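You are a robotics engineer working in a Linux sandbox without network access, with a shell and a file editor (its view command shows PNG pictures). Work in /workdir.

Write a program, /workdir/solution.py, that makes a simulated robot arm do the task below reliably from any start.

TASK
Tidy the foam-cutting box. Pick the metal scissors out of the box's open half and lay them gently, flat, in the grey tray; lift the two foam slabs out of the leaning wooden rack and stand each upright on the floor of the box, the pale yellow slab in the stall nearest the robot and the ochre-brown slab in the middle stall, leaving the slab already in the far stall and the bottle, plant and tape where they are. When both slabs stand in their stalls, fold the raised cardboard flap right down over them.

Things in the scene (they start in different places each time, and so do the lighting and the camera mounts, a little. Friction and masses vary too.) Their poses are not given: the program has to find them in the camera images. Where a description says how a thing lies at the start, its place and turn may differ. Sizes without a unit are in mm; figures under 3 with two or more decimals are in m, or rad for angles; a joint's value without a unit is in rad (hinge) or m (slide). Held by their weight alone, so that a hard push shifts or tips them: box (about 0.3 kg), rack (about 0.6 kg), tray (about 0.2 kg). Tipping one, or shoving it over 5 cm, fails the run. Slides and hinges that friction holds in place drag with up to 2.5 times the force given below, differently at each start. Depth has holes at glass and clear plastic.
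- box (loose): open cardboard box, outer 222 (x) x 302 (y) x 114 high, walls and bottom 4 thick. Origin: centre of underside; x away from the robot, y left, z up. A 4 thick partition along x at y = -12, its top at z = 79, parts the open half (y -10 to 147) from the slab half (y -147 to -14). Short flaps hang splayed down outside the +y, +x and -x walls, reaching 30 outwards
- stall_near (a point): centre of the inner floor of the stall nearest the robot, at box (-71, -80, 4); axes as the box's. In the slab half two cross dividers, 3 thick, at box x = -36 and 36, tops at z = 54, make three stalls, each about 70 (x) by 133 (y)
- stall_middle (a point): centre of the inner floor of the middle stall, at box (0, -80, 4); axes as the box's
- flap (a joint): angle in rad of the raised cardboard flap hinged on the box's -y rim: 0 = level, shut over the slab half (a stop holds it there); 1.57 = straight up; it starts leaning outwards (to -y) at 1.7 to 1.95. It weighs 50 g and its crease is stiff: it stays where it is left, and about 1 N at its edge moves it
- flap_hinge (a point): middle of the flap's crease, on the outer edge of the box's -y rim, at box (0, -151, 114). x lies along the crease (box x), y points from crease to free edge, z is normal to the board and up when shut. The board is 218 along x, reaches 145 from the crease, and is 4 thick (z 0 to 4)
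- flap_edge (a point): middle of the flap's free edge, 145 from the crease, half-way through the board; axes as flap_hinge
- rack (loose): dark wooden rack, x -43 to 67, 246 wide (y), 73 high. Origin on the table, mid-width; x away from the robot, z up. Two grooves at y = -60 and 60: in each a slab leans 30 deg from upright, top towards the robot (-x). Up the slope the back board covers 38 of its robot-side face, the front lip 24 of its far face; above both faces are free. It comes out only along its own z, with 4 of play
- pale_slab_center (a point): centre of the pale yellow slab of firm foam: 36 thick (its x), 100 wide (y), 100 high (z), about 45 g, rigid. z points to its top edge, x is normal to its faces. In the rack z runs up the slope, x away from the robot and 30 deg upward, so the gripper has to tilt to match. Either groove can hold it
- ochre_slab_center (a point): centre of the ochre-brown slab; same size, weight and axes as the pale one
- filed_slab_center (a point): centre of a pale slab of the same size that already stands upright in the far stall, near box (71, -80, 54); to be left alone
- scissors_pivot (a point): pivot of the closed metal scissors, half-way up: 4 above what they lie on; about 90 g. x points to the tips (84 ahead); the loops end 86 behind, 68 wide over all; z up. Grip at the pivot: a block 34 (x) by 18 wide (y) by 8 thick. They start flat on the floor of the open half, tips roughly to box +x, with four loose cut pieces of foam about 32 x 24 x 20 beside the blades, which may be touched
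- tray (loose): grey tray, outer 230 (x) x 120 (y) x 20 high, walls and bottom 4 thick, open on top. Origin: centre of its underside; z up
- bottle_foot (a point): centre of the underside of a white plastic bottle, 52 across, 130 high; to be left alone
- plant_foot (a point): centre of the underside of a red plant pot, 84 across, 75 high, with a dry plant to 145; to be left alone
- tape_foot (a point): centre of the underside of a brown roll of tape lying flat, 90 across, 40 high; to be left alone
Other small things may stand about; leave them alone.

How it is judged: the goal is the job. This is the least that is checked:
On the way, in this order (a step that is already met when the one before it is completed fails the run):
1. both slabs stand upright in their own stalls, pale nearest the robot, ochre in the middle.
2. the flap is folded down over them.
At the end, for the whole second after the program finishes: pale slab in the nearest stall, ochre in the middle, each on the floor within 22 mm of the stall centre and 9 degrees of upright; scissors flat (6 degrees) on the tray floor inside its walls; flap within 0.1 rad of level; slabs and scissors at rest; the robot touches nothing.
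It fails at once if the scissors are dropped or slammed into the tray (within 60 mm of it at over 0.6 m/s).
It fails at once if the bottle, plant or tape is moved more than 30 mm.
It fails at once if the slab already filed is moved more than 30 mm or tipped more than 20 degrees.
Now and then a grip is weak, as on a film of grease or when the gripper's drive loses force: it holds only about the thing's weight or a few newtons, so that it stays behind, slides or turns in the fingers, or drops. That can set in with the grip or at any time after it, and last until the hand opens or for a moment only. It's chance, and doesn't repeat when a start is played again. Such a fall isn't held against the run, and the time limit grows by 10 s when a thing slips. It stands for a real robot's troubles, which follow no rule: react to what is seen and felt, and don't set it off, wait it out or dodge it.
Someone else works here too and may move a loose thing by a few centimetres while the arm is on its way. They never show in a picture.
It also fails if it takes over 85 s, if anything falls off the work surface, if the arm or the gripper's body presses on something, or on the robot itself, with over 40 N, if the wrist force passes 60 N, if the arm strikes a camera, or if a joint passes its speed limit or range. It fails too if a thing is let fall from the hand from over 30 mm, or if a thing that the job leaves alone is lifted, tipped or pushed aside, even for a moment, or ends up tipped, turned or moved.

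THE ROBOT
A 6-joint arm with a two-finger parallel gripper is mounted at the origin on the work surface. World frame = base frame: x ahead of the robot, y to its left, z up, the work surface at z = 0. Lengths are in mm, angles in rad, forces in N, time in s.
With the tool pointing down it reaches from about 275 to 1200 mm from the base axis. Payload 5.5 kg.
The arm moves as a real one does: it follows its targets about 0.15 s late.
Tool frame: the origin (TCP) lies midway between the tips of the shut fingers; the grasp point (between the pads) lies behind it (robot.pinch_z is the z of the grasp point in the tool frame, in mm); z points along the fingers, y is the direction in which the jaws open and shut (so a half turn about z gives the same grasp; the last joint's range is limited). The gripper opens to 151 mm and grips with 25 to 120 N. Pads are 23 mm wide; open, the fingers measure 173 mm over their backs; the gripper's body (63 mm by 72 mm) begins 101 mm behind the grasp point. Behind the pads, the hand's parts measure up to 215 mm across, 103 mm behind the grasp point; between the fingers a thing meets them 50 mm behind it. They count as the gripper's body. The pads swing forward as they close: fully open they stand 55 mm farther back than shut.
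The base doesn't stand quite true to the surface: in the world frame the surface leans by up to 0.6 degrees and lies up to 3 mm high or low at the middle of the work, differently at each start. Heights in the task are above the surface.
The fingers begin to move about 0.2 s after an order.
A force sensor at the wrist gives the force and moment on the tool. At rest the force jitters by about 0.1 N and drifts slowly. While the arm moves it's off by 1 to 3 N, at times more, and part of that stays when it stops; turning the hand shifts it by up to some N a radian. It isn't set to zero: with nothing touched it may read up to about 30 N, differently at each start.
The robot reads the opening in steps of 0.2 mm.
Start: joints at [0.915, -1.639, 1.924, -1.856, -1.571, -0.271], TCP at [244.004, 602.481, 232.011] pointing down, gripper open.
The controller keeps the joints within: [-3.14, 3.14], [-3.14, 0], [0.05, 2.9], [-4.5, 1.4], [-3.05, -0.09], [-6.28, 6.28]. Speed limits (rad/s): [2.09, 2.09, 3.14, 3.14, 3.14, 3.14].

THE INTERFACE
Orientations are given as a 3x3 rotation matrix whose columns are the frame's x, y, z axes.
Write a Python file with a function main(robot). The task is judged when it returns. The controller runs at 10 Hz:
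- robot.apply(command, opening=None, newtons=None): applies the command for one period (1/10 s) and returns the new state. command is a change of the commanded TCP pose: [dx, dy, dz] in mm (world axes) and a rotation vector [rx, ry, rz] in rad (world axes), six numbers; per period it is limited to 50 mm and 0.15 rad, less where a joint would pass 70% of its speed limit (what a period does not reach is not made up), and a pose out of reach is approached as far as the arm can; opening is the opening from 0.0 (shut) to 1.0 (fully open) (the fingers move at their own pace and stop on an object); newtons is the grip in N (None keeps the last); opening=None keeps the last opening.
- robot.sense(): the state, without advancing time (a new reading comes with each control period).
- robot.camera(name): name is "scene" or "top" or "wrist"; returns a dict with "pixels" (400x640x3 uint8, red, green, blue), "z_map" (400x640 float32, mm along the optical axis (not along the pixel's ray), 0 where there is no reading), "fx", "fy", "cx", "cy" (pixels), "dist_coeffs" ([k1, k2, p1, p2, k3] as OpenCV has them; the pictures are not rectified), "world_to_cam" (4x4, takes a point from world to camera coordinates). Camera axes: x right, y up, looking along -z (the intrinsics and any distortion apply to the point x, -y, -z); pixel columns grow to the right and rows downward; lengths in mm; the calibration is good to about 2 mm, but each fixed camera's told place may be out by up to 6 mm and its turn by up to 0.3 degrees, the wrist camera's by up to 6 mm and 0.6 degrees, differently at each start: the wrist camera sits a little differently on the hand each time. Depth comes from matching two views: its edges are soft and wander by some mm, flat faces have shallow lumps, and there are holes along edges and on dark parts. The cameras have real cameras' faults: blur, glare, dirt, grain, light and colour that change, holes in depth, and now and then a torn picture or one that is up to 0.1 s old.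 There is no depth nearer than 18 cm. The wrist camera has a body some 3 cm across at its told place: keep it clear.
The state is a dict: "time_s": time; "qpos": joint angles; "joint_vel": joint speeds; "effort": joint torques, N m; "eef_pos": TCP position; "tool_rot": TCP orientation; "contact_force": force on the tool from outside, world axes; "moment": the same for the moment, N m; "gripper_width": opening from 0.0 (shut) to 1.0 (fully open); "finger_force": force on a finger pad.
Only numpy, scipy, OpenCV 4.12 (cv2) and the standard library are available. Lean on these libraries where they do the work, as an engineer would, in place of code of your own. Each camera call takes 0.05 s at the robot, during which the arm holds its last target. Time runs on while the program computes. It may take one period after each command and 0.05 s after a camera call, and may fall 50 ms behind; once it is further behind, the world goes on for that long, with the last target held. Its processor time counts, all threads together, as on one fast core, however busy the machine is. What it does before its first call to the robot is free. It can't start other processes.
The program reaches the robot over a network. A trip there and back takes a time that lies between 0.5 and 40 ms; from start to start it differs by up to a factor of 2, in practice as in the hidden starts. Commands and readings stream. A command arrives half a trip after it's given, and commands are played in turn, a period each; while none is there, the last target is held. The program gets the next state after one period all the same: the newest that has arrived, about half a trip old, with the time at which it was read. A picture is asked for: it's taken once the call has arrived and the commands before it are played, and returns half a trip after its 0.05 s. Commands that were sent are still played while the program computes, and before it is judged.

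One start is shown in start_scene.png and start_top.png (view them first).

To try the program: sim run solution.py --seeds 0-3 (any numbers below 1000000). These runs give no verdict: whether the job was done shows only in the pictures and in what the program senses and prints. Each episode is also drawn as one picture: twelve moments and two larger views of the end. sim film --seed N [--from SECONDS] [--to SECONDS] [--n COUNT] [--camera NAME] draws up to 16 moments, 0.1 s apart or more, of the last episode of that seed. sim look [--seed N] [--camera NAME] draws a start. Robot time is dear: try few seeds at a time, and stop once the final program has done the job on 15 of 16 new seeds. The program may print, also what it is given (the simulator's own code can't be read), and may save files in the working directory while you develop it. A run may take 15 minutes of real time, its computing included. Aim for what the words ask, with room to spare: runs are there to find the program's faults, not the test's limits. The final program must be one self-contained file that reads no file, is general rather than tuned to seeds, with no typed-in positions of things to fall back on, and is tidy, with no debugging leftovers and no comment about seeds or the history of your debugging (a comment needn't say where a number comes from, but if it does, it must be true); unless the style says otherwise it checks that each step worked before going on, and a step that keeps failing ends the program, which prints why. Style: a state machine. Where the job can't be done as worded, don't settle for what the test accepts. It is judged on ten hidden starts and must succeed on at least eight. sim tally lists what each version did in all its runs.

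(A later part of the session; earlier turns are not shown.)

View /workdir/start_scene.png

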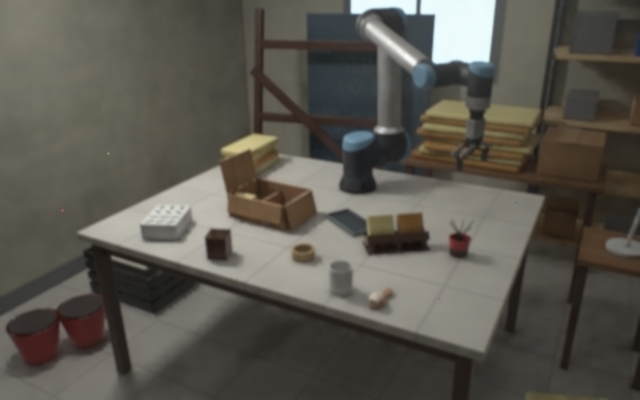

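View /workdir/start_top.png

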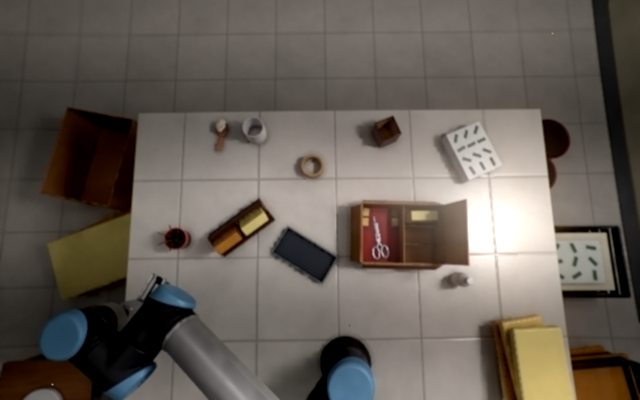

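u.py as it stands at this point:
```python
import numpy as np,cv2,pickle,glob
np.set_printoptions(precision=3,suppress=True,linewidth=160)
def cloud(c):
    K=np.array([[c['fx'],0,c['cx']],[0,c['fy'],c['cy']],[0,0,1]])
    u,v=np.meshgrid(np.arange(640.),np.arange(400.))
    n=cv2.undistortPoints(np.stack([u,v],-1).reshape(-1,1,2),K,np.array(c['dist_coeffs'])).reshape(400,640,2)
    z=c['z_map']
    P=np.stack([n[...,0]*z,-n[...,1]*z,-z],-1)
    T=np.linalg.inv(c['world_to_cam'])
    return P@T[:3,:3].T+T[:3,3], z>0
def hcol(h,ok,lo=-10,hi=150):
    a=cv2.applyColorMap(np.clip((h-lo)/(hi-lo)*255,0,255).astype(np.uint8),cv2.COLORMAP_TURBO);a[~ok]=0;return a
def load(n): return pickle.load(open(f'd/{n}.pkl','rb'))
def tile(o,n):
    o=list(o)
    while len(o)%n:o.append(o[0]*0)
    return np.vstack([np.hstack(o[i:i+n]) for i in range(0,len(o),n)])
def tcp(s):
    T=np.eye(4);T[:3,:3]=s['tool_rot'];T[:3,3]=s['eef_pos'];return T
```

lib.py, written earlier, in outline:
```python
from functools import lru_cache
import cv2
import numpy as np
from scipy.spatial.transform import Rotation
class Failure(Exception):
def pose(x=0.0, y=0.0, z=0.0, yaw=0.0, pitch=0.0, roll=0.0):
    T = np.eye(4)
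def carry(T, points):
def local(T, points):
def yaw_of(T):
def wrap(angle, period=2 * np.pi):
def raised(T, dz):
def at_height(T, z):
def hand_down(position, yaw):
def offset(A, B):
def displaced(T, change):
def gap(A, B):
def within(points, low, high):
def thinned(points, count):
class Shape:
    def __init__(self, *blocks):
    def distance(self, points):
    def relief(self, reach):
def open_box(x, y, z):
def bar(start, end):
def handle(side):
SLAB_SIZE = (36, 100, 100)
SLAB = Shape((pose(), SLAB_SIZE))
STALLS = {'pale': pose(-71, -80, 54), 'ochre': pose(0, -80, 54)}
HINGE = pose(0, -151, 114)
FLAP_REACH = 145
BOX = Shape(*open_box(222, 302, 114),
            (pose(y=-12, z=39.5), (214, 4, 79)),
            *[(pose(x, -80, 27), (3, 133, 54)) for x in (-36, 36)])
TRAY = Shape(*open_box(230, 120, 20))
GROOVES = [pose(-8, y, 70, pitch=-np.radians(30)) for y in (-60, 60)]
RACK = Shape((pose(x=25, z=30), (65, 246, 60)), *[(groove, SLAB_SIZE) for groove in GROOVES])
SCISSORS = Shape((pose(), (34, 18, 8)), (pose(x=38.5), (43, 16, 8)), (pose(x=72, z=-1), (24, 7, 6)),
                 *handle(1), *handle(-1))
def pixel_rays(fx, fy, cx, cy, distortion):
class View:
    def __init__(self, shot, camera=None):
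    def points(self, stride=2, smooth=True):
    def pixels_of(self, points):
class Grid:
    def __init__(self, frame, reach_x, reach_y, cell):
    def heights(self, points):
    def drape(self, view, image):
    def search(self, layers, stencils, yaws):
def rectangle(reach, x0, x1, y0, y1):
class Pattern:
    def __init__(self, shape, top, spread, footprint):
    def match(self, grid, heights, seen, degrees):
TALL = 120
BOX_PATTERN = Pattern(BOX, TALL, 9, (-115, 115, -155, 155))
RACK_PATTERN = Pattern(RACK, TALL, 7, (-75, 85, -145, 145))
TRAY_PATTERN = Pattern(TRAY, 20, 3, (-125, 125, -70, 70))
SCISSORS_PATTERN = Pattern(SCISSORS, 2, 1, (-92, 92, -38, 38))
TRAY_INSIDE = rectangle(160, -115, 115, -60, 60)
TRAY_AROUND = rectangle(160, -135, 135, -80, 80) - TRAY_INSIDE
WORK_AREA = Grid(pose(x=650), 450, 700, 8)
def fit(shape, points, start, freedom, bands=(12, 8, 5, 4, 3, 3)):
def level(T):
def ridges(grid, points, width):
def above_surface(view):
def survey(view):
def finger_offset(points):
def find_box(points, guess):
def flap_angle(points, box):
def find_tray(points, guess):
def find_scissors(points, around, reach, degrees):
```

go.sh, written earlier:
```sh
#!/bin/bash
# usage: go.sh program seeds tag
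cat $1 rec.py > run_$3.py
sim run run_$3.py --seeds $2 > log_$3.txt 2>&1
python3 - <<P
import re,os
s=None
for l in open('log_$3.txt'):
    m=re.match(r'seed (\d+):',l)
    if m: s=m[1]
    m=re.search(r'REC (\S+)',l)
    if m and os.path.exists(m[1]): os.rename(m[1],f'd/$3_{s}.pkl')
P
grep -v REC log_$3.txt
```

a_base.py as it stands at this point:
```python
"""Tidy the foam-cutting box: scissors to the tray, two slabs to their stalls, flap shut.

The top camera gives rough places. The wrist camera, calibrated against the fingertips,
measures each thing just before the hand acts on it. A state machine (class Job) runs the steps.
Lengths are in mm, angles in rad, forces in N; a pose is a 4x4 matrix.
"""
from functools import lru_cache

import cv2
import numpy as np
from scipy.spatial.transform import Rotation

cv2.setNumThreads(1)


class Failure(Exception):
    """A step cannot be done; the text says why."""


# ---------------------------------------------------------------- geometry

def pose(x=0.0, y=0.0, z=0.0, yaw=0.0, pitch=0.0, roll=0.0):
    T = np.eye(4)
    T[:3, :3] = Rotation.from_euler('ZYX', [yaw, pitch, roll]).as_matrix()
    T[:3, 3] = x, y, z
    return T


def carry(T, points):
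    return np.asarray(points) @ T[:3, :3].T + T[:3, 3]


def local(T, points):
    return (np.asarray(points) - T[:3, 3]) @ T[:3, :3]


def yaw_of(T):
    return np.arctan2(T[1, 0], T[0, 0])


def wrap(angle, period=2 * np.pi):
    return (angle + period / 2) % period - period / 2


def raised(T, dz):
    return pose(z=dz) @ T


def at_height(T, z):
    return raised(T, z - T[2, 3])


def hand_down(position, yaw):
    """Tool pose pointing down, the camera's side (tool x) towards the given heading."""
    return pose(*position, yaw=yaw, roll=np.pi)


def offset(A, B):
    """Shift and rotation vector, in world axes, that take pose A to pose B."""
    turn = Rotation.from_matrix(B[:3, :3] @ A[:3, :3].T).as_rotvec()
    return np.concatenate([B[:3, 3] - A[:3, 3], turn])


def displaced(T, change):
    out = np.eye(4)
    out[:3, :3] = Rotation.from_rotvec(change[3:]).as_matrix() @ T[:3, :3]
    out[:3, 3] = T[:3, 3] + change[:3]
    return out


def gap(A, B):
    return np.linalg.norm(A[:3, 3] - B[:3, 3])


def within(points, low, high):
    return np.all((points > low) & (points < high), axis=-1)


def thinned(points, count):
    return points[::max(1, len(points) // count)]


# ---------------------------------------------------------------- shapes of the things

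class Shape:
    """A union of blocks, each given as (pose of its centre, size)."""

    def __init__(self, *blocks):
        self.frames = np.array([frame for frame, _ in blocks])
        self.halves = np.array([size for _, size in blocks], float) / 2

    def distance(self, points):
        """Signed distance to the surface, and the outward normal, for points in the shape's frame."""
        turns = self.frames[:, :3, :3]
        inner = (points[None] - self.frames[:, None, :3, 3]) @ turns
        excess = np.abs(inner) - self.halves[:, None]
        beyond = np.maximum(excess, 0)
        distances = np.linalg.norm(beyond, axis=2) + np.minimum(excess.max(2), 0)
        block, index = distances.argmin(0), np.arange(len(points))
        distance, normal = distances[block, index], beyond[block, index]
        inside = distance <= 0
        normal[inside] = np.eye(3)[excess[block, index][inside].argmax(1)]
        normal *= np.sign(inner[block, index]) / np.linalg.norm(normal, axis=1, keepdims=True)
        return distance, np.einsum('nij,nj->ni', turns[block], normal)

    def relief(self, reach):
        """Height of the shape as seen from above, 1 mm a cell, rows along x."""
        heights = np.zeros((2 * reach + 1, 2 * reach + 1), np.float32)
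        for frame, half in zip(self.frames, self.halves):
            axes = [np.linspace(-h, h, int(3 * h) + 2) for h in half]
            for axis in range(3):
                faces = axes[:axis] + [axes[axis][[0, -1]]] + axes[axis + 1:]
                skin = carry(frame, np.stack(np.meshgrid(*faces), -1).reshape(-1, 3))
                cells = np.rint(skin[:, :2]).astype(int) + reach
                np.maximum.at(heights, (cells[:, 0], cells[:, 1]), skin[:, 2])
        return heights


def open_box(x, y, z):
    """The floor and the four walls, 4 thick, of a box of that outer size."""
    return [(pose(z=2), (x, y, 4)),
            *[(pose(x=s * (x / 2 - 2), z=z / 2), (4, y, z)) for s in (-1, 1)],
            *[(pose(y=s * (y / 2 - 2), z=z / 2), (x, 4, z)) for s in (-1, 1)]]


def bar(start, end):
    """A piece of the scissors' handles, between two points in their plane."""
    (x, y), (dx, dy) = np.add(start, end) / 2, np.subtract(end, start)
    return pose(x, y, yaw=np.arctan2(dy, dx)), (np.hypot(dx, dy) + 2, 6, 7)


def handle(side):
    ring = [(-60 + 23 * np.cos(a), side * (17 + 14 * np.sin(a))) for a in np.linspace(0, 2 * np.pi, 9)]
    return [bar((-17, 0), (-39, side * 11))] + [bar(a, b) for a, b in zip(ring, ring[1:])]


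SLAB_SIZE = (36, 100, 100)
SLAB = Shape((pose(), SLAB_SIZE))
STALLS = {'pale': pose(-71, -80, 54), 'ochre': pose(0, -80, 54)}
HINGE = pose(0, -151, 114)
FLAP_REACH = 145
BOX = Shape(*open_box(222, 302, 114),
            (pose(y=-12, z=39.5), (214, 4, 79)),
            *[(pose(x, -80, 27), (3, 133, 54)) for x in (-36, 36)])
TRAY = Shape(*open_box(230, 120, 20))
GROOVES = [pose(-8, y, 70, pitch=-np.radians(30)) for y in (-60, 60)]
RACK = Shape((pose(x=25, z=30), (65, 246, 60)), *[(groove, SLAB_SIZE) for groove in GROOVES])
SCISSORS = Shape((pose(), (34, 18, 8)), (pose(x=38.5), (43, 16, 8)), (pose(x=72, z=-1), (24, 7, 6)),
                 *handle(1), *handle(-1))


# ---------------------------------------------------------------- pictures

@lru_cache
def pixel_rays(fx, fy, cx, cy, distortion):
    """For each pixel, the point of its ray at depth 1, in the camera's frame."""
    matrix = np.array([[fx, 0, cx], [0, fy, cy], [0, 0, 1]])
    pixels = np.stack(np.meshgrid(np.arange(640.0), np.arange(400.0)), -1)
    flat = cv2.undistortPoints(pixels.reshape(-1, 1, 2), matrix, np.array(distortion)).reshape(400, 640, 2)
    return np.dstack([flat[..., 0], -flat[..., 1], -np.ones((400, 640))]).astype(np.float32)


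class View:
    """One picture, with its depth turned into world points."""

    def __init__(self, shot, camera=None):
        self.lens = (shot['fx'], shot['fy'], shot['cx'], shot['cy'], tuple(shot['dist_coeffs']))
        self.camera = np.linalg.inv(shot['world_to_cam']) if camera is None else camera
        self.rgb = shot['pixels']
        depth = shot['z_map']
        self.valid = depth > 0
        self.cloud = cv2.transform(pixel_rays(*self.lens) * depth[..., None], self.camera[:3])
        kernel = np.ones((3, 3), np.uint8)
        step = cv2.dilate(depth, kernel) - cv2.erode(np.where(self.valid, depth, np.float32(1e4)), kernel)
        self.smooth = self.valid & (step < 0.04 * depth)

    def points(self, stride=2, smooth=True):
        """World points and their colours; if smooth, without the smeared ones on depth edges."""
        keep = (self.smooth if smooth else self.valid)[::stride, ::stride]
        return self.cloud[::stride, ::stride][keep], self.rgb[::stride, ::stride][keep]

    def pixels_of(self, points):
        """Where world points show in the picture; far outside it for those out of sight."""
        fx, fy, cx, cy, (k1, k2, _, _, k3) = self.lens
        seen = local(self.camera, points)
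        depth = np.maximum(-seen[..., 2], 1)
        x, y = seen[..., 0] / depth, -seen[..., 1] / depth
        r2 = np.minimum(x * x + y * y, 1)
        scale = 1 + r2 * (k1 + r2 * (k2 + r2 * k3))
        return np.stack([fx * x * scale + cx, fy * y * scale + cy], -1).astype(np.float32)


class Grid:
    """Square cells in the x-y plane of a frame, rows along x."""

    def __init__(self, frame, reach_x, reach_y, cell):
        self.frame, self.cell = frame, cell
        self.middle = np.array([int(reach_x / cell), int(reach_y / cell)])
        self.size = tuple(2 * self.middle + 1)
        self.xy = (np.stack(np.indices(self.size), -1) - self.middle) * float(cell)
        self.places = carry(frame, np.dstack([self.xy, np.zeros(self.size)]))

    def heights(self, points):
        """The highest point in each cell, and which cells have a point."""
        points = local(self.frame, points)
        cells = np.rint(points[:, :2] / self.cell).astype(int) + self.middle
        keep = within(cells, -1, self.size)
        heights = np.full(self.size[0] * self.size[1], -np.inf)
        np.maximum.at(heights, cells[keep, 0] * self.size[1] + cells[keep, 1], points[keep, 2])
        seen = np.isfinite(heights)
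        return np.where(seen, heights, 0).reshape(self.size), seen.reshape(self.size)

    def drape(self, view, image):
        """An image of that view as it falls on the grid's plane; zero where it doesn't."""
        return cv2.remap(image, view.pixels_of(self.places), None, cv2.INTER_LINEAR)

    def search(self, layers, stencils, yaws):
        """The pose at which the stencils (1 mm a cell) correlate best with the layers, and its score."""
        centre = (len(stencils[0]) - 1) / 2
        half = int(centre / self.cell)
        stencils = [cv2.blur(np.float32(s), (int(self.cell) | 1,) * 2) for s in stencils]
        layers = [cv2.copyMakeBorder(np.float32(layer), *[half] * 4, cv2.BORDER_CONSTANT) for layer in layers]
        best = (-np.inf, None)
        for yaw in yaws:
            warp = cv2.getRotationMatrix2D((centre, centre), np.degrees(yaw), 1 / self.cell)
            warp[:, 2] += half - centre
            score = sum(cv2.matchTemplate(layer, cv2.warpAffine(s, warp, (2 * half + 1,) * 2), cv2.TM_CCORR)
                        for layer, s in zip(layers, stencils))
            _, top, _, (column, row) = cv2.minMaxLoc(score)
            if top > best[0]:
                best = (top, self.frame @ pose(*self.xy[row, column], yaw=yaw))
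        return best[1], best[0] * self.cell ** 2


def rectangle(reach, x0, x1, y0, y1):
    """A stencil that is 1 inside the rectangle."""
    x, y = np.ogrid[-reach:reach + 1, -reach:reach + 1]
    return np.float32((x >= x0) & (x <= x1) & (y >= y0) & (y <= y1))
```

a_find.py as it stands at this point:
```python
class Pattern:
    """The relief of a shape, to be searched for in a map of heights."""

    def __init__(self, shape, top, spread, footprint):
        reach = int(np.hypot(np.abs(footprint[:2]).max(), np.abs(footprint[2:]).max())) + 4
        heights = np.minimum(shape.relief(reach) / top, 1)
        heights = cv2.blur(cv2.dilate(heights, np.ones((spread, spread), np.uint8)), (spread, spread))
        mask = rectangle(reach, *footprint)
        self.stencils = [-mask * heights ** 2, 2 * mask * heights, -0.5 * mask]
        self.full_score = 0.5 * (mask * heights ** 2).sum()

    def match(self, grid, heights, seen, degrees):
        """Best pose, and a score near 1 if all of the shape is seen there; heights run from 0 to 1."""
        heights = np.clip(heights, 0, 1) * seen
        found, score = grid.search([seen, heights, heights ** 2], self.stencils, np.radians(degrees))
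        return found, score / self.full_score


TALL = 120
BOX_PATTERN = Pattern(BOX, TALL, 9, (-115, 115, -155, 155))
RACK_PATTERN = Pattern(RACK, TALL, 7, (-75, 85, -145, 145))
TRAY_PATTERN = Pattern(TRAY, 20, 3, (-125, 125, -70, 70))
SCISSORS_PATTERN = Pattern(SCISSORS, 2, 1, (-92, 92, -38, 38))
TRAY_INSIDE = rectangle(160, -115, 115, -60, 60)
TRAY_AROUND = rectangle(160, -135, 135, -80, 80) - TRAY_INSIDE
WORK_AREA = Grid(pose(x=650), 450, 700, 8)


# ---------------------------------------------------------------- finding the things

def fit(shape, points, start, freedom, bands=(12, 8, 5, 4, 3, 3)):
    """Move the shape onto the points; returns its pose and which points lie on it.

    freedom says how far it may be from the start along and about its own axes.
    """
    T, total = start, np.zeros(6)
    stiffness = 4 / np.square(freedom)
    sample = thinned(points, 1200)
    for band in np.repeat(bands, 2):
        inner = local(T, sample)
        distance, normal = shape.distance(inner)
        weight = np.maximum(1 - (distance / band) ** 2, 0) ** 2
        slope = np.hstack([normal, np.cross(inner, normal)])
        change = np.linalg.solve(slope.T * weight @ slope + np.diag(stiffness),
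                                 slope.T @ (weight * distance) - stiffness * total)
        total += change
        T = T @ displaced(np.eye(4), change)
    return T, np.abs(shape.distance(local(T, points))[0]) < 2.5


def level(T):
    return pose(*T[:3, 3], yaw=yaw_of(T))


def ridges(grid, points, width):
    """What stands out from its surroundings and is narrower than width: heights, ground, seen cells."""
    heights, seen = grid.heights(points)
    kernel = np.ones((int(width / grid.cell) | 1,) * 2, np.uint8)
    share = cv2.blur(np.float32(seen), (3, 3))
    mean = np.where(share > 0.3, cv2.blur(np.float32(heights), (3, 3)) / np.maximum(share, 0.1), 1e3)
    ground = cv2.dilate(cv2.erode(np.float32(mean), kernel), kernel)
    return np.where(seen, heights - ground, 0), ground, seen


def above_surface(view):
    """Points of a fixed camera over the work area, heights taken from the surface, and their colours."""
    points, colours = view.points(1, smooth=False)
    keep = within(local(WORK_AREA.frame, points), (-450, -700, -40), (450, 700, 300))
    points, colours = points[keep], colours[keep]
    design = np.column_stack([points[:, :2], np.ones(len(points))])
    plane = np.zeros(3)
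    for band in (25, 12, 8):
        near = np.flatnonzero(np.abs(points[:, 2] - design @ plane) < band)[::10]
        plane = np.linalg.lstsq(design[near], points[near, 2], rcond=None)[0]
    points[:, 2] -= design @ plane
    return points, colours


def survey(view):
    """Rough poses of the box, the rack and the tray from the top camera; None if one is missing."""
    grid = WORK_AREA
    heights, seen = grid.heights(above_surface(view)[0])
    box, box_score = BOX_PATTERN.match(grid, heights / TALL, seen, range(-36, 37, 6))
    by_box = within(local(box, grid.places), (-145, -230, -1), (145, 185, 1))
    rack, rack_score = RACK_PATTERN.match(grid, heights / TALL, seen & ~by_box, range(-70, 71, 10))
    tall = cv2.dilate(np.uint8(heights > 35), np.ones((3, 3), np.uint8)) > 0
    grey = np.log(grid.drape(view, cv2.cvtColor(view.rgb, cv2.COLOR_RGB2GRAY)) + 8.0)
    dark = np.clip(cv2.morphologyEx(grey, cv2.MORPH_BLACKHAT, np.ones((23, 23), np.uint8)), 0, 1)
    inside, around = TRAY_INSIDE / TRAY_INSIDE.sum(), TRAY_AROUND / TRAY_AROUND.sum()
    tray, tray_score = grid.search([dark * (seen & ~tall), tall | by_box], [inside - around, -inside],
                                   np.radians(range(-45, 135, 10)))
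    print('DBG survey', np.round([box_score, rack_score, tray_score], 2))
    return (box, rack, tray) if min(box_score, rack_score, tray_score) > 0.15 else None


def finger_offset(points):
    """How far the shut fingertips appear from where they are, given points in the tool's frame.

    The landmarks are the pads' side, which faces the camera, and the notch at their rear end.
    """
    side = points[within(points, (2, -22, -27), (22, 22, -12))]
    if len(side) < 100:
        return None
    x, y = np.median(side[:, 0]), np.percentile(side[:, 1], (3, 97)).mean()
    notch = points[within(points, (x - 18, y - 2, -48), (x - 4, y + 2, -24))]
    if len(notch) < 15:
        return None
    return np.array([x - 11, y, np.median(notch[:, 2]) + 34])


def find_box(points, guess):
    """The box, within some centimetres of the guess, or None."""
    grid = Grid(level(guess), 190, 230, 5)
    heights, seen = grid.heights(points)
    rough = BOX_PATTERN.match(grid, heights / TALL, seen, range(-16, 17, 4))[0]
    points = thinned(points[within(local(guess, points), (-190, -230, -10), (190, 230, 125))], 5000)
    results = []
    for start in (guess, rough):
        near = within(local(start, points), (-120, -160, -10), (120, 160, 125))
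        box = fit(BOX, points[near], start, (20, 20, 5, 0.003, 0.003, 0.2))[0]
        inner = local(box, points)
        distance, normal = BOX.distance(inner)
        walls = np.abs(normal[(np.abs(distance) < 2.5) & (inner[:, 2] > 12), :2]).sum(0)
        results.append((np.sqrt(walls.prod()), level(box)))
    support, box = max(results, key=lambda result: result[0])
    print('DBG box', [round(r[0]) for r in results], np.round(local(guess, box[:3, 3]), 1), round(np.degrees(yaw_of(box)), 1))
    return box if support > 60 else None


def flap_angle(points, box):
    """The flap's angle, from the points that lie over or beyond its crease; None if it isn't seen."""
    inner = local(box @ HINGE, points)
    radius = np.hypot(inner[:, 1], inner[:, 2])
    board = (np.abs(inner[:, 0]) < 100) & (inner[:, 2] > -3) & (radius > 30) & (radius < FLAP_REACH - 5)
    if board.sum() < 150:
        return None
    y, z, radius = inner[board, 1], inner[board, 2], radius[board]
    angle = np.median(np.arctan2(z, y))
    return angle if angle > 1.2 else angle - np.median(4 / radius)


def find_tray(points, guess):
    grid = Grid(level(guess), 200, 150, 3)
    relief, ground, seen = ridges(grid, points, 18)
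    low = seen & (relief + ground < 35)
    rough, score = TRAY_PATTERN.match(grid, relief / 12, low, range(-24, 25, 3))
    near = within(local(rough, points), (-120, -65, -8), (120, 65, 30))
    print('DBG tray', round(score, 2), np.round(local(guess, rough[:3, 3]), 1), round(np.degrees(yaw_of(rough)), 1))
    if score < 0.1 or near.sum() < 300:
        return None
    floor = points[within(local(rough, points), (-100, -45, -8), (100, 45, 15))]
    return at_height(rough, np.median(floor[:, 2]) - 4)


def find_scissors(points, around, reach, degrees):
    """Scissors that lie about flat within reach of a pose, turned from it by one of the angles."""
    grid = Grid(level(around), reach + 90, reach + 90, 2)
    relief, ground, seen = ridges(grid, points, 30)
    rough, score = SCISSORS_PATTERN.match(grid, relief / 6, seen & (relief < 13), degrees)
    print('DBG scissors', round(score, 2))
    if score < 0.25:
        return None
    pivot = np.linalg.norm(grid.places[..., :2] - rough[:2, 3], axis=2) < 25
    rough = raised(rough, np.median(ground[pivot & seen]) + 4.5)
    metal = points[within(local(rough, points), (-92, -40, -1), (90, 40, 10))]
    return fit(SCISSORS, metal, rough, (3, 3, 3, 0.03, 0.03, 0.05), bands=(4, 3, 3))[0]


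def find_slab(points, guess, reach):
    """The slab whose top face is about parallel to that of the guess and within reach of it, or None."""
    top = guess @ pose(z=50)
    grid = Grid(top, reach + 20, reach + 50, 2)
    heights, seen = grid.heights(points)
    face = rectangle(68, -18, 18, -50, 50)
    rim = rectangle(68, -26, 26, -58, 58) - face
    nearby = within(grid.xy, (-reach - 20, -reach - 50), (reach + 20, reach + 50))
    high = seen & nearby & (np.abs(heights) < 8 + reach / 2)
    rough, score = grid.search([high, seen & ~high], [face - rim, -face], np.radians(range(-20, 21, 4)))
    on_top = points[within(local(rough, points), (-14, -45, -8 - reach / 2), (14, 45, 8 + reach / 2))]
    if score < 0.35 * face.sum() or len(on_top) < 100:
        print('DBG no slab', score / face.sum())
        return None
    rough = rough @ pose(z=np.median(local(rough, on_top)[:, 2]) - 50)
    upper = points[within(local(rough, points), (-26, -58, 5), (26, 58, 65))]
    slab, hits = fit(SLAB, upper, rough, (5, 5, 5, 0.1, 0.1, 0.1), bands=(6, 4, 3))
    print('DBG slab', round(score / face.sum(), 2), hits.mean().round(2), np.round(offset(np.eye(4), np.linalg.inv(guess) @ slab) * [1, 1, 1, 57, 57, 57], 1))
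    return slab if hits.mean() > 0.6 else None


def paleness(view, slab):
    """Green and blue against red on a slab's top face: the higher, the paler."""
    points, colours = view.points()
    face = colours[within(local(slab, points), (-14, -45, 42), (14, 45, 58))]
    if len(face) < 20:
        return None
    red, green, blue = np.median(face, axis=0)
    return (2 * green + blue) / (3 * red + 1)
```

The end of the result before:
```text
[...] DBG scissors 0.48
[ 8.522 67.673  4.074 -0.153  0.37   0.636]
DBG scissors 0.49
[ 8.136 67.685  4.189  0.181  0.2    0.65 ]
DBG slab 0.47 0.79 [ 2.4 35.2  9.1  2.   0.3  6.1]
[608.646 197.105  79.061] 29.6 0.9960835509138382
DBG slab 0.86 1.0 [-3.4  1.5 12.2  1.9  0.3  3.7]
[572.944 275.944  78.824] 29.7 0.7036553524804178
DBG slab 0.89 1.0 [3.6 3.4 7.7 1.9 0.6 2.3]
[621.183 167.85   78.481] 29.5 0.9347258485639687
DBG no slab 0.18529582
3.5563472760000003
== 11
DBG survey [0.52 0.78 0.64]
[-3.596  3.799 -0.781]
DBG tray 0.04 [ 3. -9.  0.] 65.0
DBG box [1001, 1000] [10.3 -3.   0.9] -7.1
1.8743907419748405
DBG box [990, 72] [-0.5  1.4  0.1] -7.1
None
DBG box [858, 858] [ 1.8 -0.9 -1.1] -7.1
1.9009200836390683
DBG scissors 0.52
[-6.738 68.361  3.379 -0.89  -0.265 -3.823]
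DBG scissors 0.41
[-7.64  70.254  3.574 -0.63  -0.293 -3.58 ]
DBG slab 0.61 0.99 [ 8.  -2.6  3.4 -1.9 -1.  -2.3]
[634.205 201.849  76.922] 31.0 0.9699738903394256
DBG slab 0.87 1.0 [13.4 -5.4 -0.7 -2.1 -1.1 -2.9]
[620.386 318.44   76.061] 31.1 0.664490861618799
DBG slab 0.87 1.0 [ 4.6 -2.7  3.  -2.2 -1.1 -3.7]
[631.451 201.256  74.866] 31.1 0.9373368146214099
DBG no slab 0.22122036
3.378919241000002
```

```bash
cd /workdir; cat > t4.py <<'E'
from u import *
from lib import *
o=[]
for s in (8,9,10,11):
  sh,st=load(f'v_{s}')
  box,rack,tray=survey(View(sh[0][1]))
  n,c,S=sh[1];v=View(c)
  for sm in (True,False):
    p=v.points(2,sm)[0];p=p[local(tcp(S),p)[:,2]>8]
    g=Grid(tray,200,150,3);r,gr,seen=ridges(g,p,18)
    o.append(cv2.resize(hcol(r,seen,0,20),None,fx=4,fy=4,interpolation=0))
cv2.imwrite('m.png',tile(o,4))
E
python3 t4.py
```

View /workdir/m.png

```text
DBG survey [0.33 0.78 0.63]
DBG survey [0.5  0.79 0.75]
DBG survey [0.6  0.81 0.66]
DBG survey [0.52 0.78 0.64]
```

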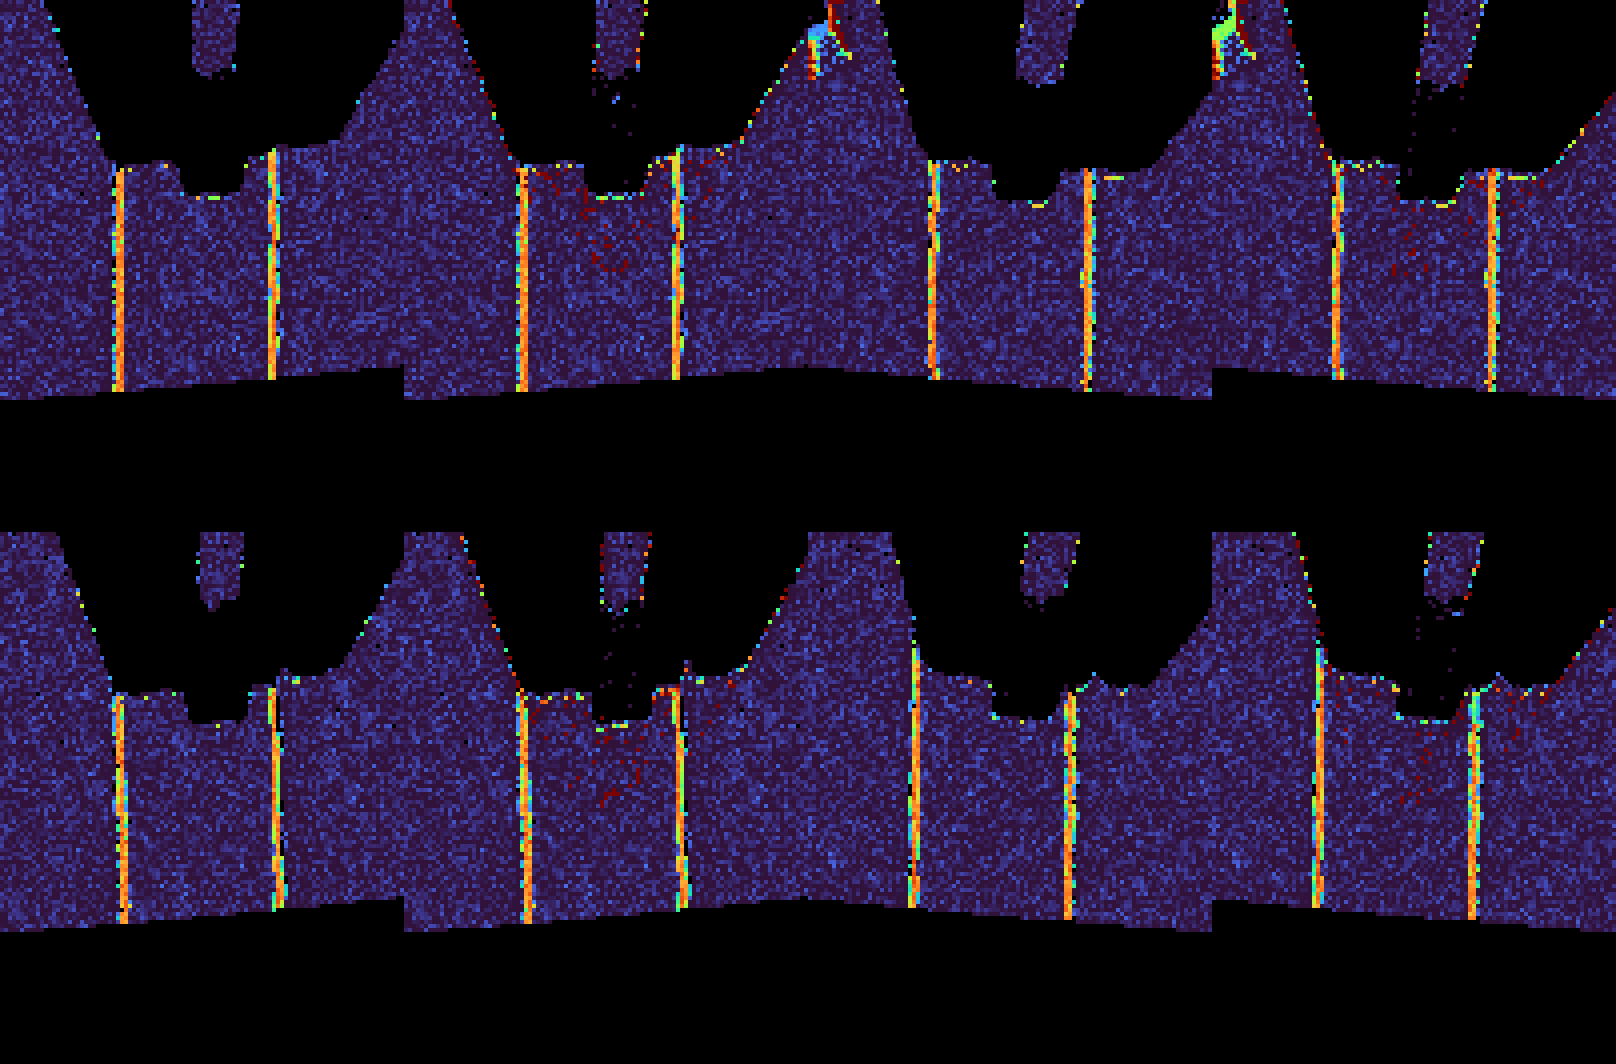

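```bash
cd /workdir; python3 - <<'E'
s=open('a_base.py').read()
s=s.replace("-8, y, 70,","-8, y, 75,")
s=s.replace('''def search(self, layers, stencils, yaws):
        """The pose at which the stencils (1 mm a cell) correlate best with the layers, and its score."""''','''def search(self, layers, stencils, yaws, reach=np.inf):
        """The pose, within reach of the middle, where the stencils best match the layers, and its score.

        The stencils have cells of 1 mm.
        """''')
s=s.replace("        best = (-np.inf, None)\n","        allowed = np.uint8(np.linalg.norm(self.xy, axis=2) <= reach)\n        best = (-np.inf, None)\n").replace("cv2.minMaxLoc(score)","cv2.minMaxLoc(score, allowed)")
open('a_base.py','w').write(s)
s=open('a_find.py').read()
s=s.replace("seen, degrees):\n        \"\"\"Best","seen, degrees, reach=np.inf):\n        \"\"\"Best").replace("self.stencils, np.radians(degrees))","self.stencils, np.radians(degrees), reach)")
s=s.replace("range(-16, 17, 4))[0]","range(-16, 17, 4), 65)[0]").replace("Pattern(TRAY, 20, 3,","Pattern(TRAY, 20, 5,").replace("range(-24, 25, 3))","range(-24, 25, 3), 70)")
s=s.replace("seen & (relief < 13), degrees)","seen & (relief < 13), degrees, reach)")
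s=s.replace("score < 0.35 * face.sum()","score < 0.5 * face.sum()").replace("hits.mean() > 0.6","hits.mean() > 0.85")
s=s.replace("    nearby = within(grid.xy, (-reach - 20, -reach - 50), (reach + 20, reach + 50))\n    high = seen & nearby & (np.abs(heights) < 8 + reach / 2)","    high = seen & (np.abs(heights) < 8 + reach / 2)").replace("np.radians(range(-20, 21, 4)))","np.radians(range(-20, 21, 4)), reach)").replace("Grid(top, reach + 20, reach + 50, 2)","Grid(top, reach + 30, reach + 60, 2)")
s+='''

def held_scissors(points):
    """Pose of the scissors in the tool's frame, from points in that frame; None if no blade shows."""
    blade = points[within(points, (15, -7, -45), (100, 7, 75))]
    if len(blade) < 60:
        return None
    dx, dz, x, z = cv2.fitLine(np.float32(blade[:, ::2]), cv2.DIST_HUBER, 1, 0.01, 0.01).ravel()
    line = pose(x, 0, z, pitch=-np.arctan(dz / dx)) @ pose(roll=np.pi)
    along = local(line, blade)
    tip = np.percentile(along[np.abs(along[:, 2]) < 4, 0], 99)
    return line @ pose(tip - 82, 0, -3.5)


def held_slab(points, expected):
    """Pose of the slab in the tool's frame, from points in that frame; None if it doesn't show."""
    foam = points[within(points, (14, -22, -70), (110, 22, 100))]
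    if len(foam) < 100:
        return None
    fits = [fit(SLAB, foam, expected @ pose(roll=turn), (0.5, 20, 20, 0.5, 0.002, 0.002), (25, 12, 6, 3))
            for turn in (0, -0.5, 0.5)]
    slab, hits = max(fits, key=lambda result: result[1].sum())
    print('DBG held', len(foam), hits.mean().round(2), np.round(offset(expected, slab) * [1, 1, 1, 57, 57, 57], 1))
    return slab if hits.mean() > 0.6 else None
'''
open('a_find.py','w').write(s)
s=open('b_arm.py').read()
s+='''
    def feel(self, goal, speed, newtons):
        """Creep towards the goal; stops, and returns True, if something resists with that force."""
        rest = self.force
        touched = self.move(goal, speed=speed, until=lambda: np.linalg.norm(self.force - rest) > newtons)
        for _ in range(0 if touched else 2):
            self.hold(1)
            touched = np.linalg.norm(self.force - rest) > newtons
        if touched:
            self.step(self.pose)
        return touched

    def work_fingers(self, width, newtons=None):
        """Open or shut the fingers and wait until they have stopped."""
        self.set_fingers(width, newtons)
        self.hold(3)
        for _ in range(14):
            before = self.width
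            self.hold(1)
            if abs(self.width - before) < 0.5 or abs(self.width - width) < 0.5:
                break


def pad_retreat(width):
    """How far the fingertips stand behind the TCP at that opening."""
    return 80 - np.sqrt(80 ** 2 - (width / 2) ** 2)
'''
open('b_arm.py','w').write(s)
E
cat > c_job.py <<'E'


# ---------------------------------------------------------------- the job

GRIP = 60
SLAB_BITE = 34
SLAB_GRASP = hand_down((0, 0, 50 - SLAB_BITE), np.pi / 2)
CARRY_HEIGHT = 215


class Job:
    def __init__(self, robot):
        self.robot, self.arm = robot, Arm(robot)
        self.mount = np.linalg.inv(self.arm.pose) @ np.linalg.inv(robot.camera('wrist')['world_to_cam'])
        self.todo = ['pale', 'ochre']
        self.grooves = {}

    def run(self):
        state = self.survey
        n=0
        while state and n<40:
            n+=1
            print(f"{self.arm.state['time_s']:5.1f} s  {state.__name__}")
            state = state()

    def look(self, stride=2):
        self.arm.settle()
        tool = self.arm.pose
        self.view = View(self.robot.camera('wrist'), tool @ self.mount)
        points = self.view.points(stride)[0]
        self.near = local(tool, points)
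        return points[self.near[:, 2] > 8]

    def survey(self):
        self.arm.set_fingers(0, GRIP)
        self.box, self.rack, self.tray = survey(View(self.robot.camera('top')))
        return self.calibrate

    def calibrate(self):
        self.arm.move(self.box @ hand_down((15, 65, 210), 0))
        self.look(1)
        error = finger_offset(self.near)
        print('DBG off', error)
        self.mount = pose(*-error) @ self.mount
        self.arm.set_fingers(38)
        self.box = find_box(self.look(), self.box)
        return self.find_scissors

    def find_scissors(self):
        self.arm.move(self.box @ hand_down((15, 68, 130), 0))
        self.scissors = find_scissors(self.look(1), self.box @ pose(0, 68, 4), 60, range(-40, 41, 4))
        return self.grip_scissors

    def grip_scissors(self):
        arm = self.arm
        grasp = level(self.scissors) @ hand_down((0, 0, -4), 0)
        arm.move(at_height(grasp, arm.target[2, 3] - 15), raised(grasp, 4), speed=220)
        arm.settle()
        t=arm.feel(raised(grasp, -7), 8, 3)
        print('DBG touch', t, arm.pose[2,3]-grasp[2,3]+pad_retreat(38))
        arm.move(raised(arm.target, 2.5), speed=30)
        arm.work_fingers(0, GRIP)
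        print('DBG width', arm.width, arm.state['finger_force'])
        return self.carry_scissors

    def carry_scissors(self):
        arm = self.arm
        arm.move(at_height(arm.target, 180), self.tray @ hand_down((70, 0, 180), 0), speed=(250, 350))
        points = self.look()
        self.tray = find_tray(points[points[:, 2] < 60], self.tray)
        self.held = held_scissors(self.near)
        print('DBG held', arm.width, None if self.held is None else np.round(offset(hand_down((0, 0, -3), 0), self.held) * [1, 1, 1, 57, 57, 57], 1))
        return self.lay_scissors

    def lay_scissors(self):
        arm = self.arm
        goal = self.tray @ pose(z=8) @ np.linalg.inv(self.held)
        arm.move(raised(goal, 50), raised(goal, 4), speed=(250, 120))
        arm.settle()
        t=arm.feel(raised(goal, -5), 8, 3)
        print('DBG touch', t, arm.pose[2,3]-goal[2,3])
        arm.work_fingers(40)
        arm.move(self.tray @ hand_down((20, 0, 130), 0))
        sc = find_scissors(self.look(1), self.tray, 60, range(-20, 21, 4))
        print('DBG laid', np.round(offset(np.eye(4), np.linalg.inv(self.tray) @ sc) * [1, 1, 1, 57, 57, 57], 1))
        return self.sort_slabs

    def sort_slabs(self):
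        arm = self.arm
        arm.set_fingers(66)
        spot = self.rack @ GROOVES[1] @ hand_down((0, -5, 170), np.pi / 2)
        arm.move(at_height(arm.target, 200), spot)
        points = self.look()
        slabs = [find_slab(points, self.rack @ g, 45) for g in GROOVES]
        shades = [paleness(self.view, self.rack @ g if s is None else s) for s, g in zip(slabs, GROOVES)]
        print('DBG shades', shades)
        order = np.argsort(shades)
        self.grooves = {'ochre': GROOVES[order[0]], 'pale': GROOVES[order[1]]}
        self.rack = level(slabs[1] @ np.linalg.inv(GROOVES[1]))
        return self.find_slab

    def find_slab(self):
        arm = self.arm
        arm.set_fingers(66)
        groove = self.grooves[self.todo[0]]
        spot = self.rack @ groove @ hand_down((0, 0, 100), np.pi / 2)
        way = [at_height(spot, CARRY_HEIGHT)] if gap(spot, arm.target) > 200 else []
        arm.move(*way, spot)
        self.slab = find_slab(self.look(), self.rack @ groove, 45)
        self.rack = level(self.slab @ np.linalg.inv(groove))
        return self.grip_slab

    def grip_slab(self):
        arm = self.arm
        grasp = self.slab @ SLAB_GRASP
        arm.move(grasp @ pose(z=-55), grasp, speed=130)
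        arm.work_fingers(0, GRIP)
        print('DBG width', arm.width, arm.state['finger_force'])
        return self.carry_slab

    def stall(self):
        name = self.todo[0]
        return self.box @ STALLS[name] @ pose(x=6 if name == 'pale' else 2)

    def carry_slab(self):
        arm = self.arm
        out = arm.target @ pose(z=-70)
        arm.move(out, at_height(out, CARRY_HEIGHT + 15), at_height(self.stall() @ SLAB_GRASP, CARRY_HEIGHT), speed=(130, 300, 400))
        points = self.look()
        self.held = held_slab(self.near, np.linalg.inv(SLAB_GRASP))
        self.box = find_box(points, self.box)
        return self.stand_slab

    def stand_slab(self):
        arm = self.arm
        goal = self.stall() @ np.linalg.inv(self.held)
        arm.move(at_height(goal, CARRY_HEIGHT - 20), raised(goal, 5), speed=180)
        arm.settle()
        t=arm.feel(raised(goal, -6), 10, 3)
        print('DBG touch', t, arm.pose[2,3]-goal[2,3])
        arm.work_fingers(50)
        arm.move(at_height(goal, 180), speed=300)
        points = self.look()
        self.box = find_box(points, self.box)
        slab = find_slab(points, self.box @ STALLS[self.todo[0]], 25)
        self.flap = flap_angle(points, self.box)
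        print('DBG flap', self.flap)
        self.todo.pop(0)
        if self.todo:
            arm.move(at_height(goal, CARRY_HEIGHT))
        return self.find_slab if self.todo else self.fold_flap

    def fold_flap(self):
        arm = self.arm
        arm.set_fingers(0)
        hinge = self.box @ HINGE
        def tip(y, z):
            return hinge @ hand_down((0, y - 11, z), np.pi / 2)
        def on_flap(a, r):
            return tip(r * np.cos(a) - 4 * np.sin(a), r * np.sin(a) + 4 * np.cos(a))
        y, z = FLAP_REACH * np.cos(self.flap) - 4, FLAP_REACH * np.sin(self.flap)
        arm.move(at_height(arm.target, 114 + 185), tip(y - 20, 185), tip(y - 20, z - 12), speed=250)
        arc = [on_flap(a, r) for a, r in zip(np.linspace(np.pi / 2, 0.05, 12), np.linspace(125, 105, 12))]
        arm.move(*arc, speed=110)
        arm.settle()
        t = arm.feel(on_flap(-0.03, 105), 10, 6)
        print('DBG touch', t, local(hinge, arm.pose[:3, 3]))
        arm.move(hinge @ hand_down((0, 90, 110), np.pi / 2))
        points = self.look()
        find_box(points, self.box)
        print('DBG flap', flap_angle(points, self.box))


def main(robot):
    Job(robot).run()
E
cat a_base.py a_find.py b_arm.py c_job.py > p3.py; time ./go.sh p3.py 0-3 a
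```

```text
seed 0: stopped at 9.45 s: the program stopped with an error, or used up its computing time (9.45 s)
  peaks (forces smoothed over 0.04 s; joint_speed as a share of its limit): {'wrist_N': 20.93, 'joint_speed': 0.45}
  printed:
    Traceback (most recent call last):
      File "/workdir/run_a.py", line 753, in main
        try: _main(r)
             ~~~~~^^^
      File "/workdir/run_a.py", line 740, in main
        Job(robot).run()
        ~~~~~~~~~~~~~~^^
      File "/workdir/run_a.py", line 589, in run
        state = state()
      File "/workdir/run_a.py", line 642, in lay_scissors
        goal = self.tray @ pose(z=8) @ np.linalg.inv(self.held)
               ~~~~~~~~~~^~~~~~~~~~~
    ValueError: matmul: Input operand 0 does not have enough dimensions (has 0, gufunc core with signature (n?,k),(k,m?)->(n?,m?) requires 1)
      0.0 s  survey
    DBG survey [0.42 0.75 0.64]
      0.0 s  calibrate
    DBG off [-2.07894782  2.29324887 -4.17315536]
    DBG box [934, 933] [-0.1  2.9  0.7] -7.1
      2.8 s  find_scissors
    DBG scissors 0.43
      3.6 s  grip_scissors
    DBG touch True 2.272843025976317
    DBG width 12.577659151193634 61.77068786222662
      6.5 s  carry_scissors
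    DBG tray 0.03 [-9.  0.  0.] 55.0
    DBG held 12.340344827586208 [-1.5  0.   0.8 -0.  -1.8 -0. ]
      9.4 s  lay_scissors
seed 1: stopped at 8.85 s: the program stopped with an error, or used up its computing time (8.85 s)
  peaks (forces smoothed over 0.04 s; joint_speed as a share of its limit): {'wrist_N': 32.35, 'joint_speed': 0.46}
  printed:
    Traceback (most recent call last):
      File "/workdir/run_a.py", line 753, in main
        try: _main(r)
             ~~~~~^^^
      File "/workdir/run_a.py", line 740, in main
        Job(robot).run()
        ~~~~~~~~~~~~~~^^
      File "/workdir/run_a.py", line 589, in run
        state = state()
      File "/workdir/run_a.py", line 642, in lay_scissors
        goal = self.tray @ pose(z=8) @ np.linalg.inv(self.held)
               ~~~~~~~~~~^~~~~~~~~~~
    ValueError: matmul: Input operand 0 does not have enough dimensions (has 0, gufunc core with signature (n?,k),(k,m?)->(n?,m?) requires 1)
      0.0 s  survey
    DBG survey [0.52 0.75 0.67]
      0.0 s  calibrate
    DBG off [-1.5600703  -2.84843847 -3.17103701]
    DBG box [845, 930] [ 9.1 -9.8  0.7] 6.6
      2.8 s  find_scissors
    DBG scissors 0.35
      3.6 s  grip_scissors
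    DBG touch True 2.3986168719571026
    DBG width 12.577659151193634 61.53851046837062
      6.5 s  carry_scissors
    DBG tray 0.02 [-6. -9.  0.] 62.0
    DBG held 12.340344827586208 [-1.5  0.   0.7  0.  -2.4  0. ]
      8.8 s  lay_scissors
seed 2: stopped at 9.25 s: the program stopped with an error, or used up its computing time (9.25 s)
  peaks (forces smoothed over 0.04 s; joint_speed as a share of its limit): {'wrist_N': 30.33, 'joint_speed': 0.4}; upsets: ['tray was moved 19 mm at 8.6 s']
  printed:
    Traceback (most recent call last):
      File "/workdir/run_a.py", line 753, in main
        try: _main(r)
             ~~~~~^^^
      File "/workdir/run_a.py", line 740, in main
        Job(robot).run()
        ~~~~~~~~~~~~~~^^
      File "/workdir/run_a.py", line 589, in run
        state = state()
      File "/workdir/run_a.py", line 642, in lay_scissors
        goal = self.tray @ pose(z=8) @ np.linalg.inv(self.held)
               ~~~~~~~~~~^~~~~~~~~~~
    ValueError: matmul: Input operand 0 does not have enough dimensions (has 0, gufunc core with signature (n?,k),(k,m?)->(n?,m?) requires 1)
      0.0 s  survey
    DBG survey [0.54 0.72 0.55]
      0.0 s  calibrate
    DBG off [-2.83175614  2.65179865 -2.32487592]
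    DBG box [985, 1020] [-5.5 -2.2  0.9] -6.4
      2.8 s  find_scissors
    DBG scissors 0.45
      3.6 s  grip_scissors
    DBG touch True 1.947555327864662
    DBG width 12.577659151193634 61.8971179170876
      6.6 s  carry_scissors
    DBG tray 0.06 [-12. -18.   0.] 59.0
    DBG held 12.340344827586208 [-3.2  0.   0.4 -0.  -1.8  0. ]
      9.2 s  lay_scissors
seed 3: stopped at 9.16 s: the program stopped with an error, or used up its computing time (9.16 s)
  peaks (forces smoothed over 0.04 s; joint_speed as a share of its limit): {'wrist_N': 21.53, 'joint_speed': 0.41}; upsets: ['tray was moved 25 mm at 1.0 s']
  printed:
    Traceback (most recent call last):
      File "/workdir/run_a.py", line 753, in main
        try: _main(r)
             ~~~~~^^^
      File "/workdir/run_a.py", line 740, in main
        Job(robot).run()
        ~~~~~~~~~~~~~~^^
      File "/workdir/run_a.py", line 589, in run
        state = state()
      File "/workdir/run_a.py", line 642, in lay_scissors
        goal = self.tray @ pose(z=8) @ np.linalg.inv(self.held)
               ~~~~~~~~~~^~~~~~~~~~~
    ValueError: matmul: Input operand 0 does not have enough dimensions (has 0, gufunc core with signature (n?,k),(k,m?)->(n?,m?) requires 1)
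      0.0 s  survey
    DBG survey [0.53 0.77 0.63]
      0.0 s  calibrate
    DBG off [ 1.62293336  1.17492796 -4.91931387]
    DBG box [959, 959] [ 3.3  1.8 -0.4] 1.8
      2.8 s  find_scissors
    DBG scissors 0.25
      3.7 s  grip_scissors
    DBG touch True 2.1910163458774297
    DBG width 12.577659151193634 61.881181977078086
      6.6 s  carry_scissors
    DBG tray 0.09 [12. 24.  0.] 55.0
    DBG held 12.340344827586208 [-1.3  0.   0.8 -0.  -1.3 -0. ]
      9.1 s  lay_scissors
seed 0 drawn, picture: /workdir/pics/film_25_0.png
seed 1 drawn, picture: /workdir/pics/film_25_1.png
seed 2 drawn, picture: /workdir/pics/film_25_2.png
seed 3 drawn, picture: /workdir/pics/film_25_3.png
4 run

real	1m21.813s
user	0m0.204s
sys	0m0.064s
```

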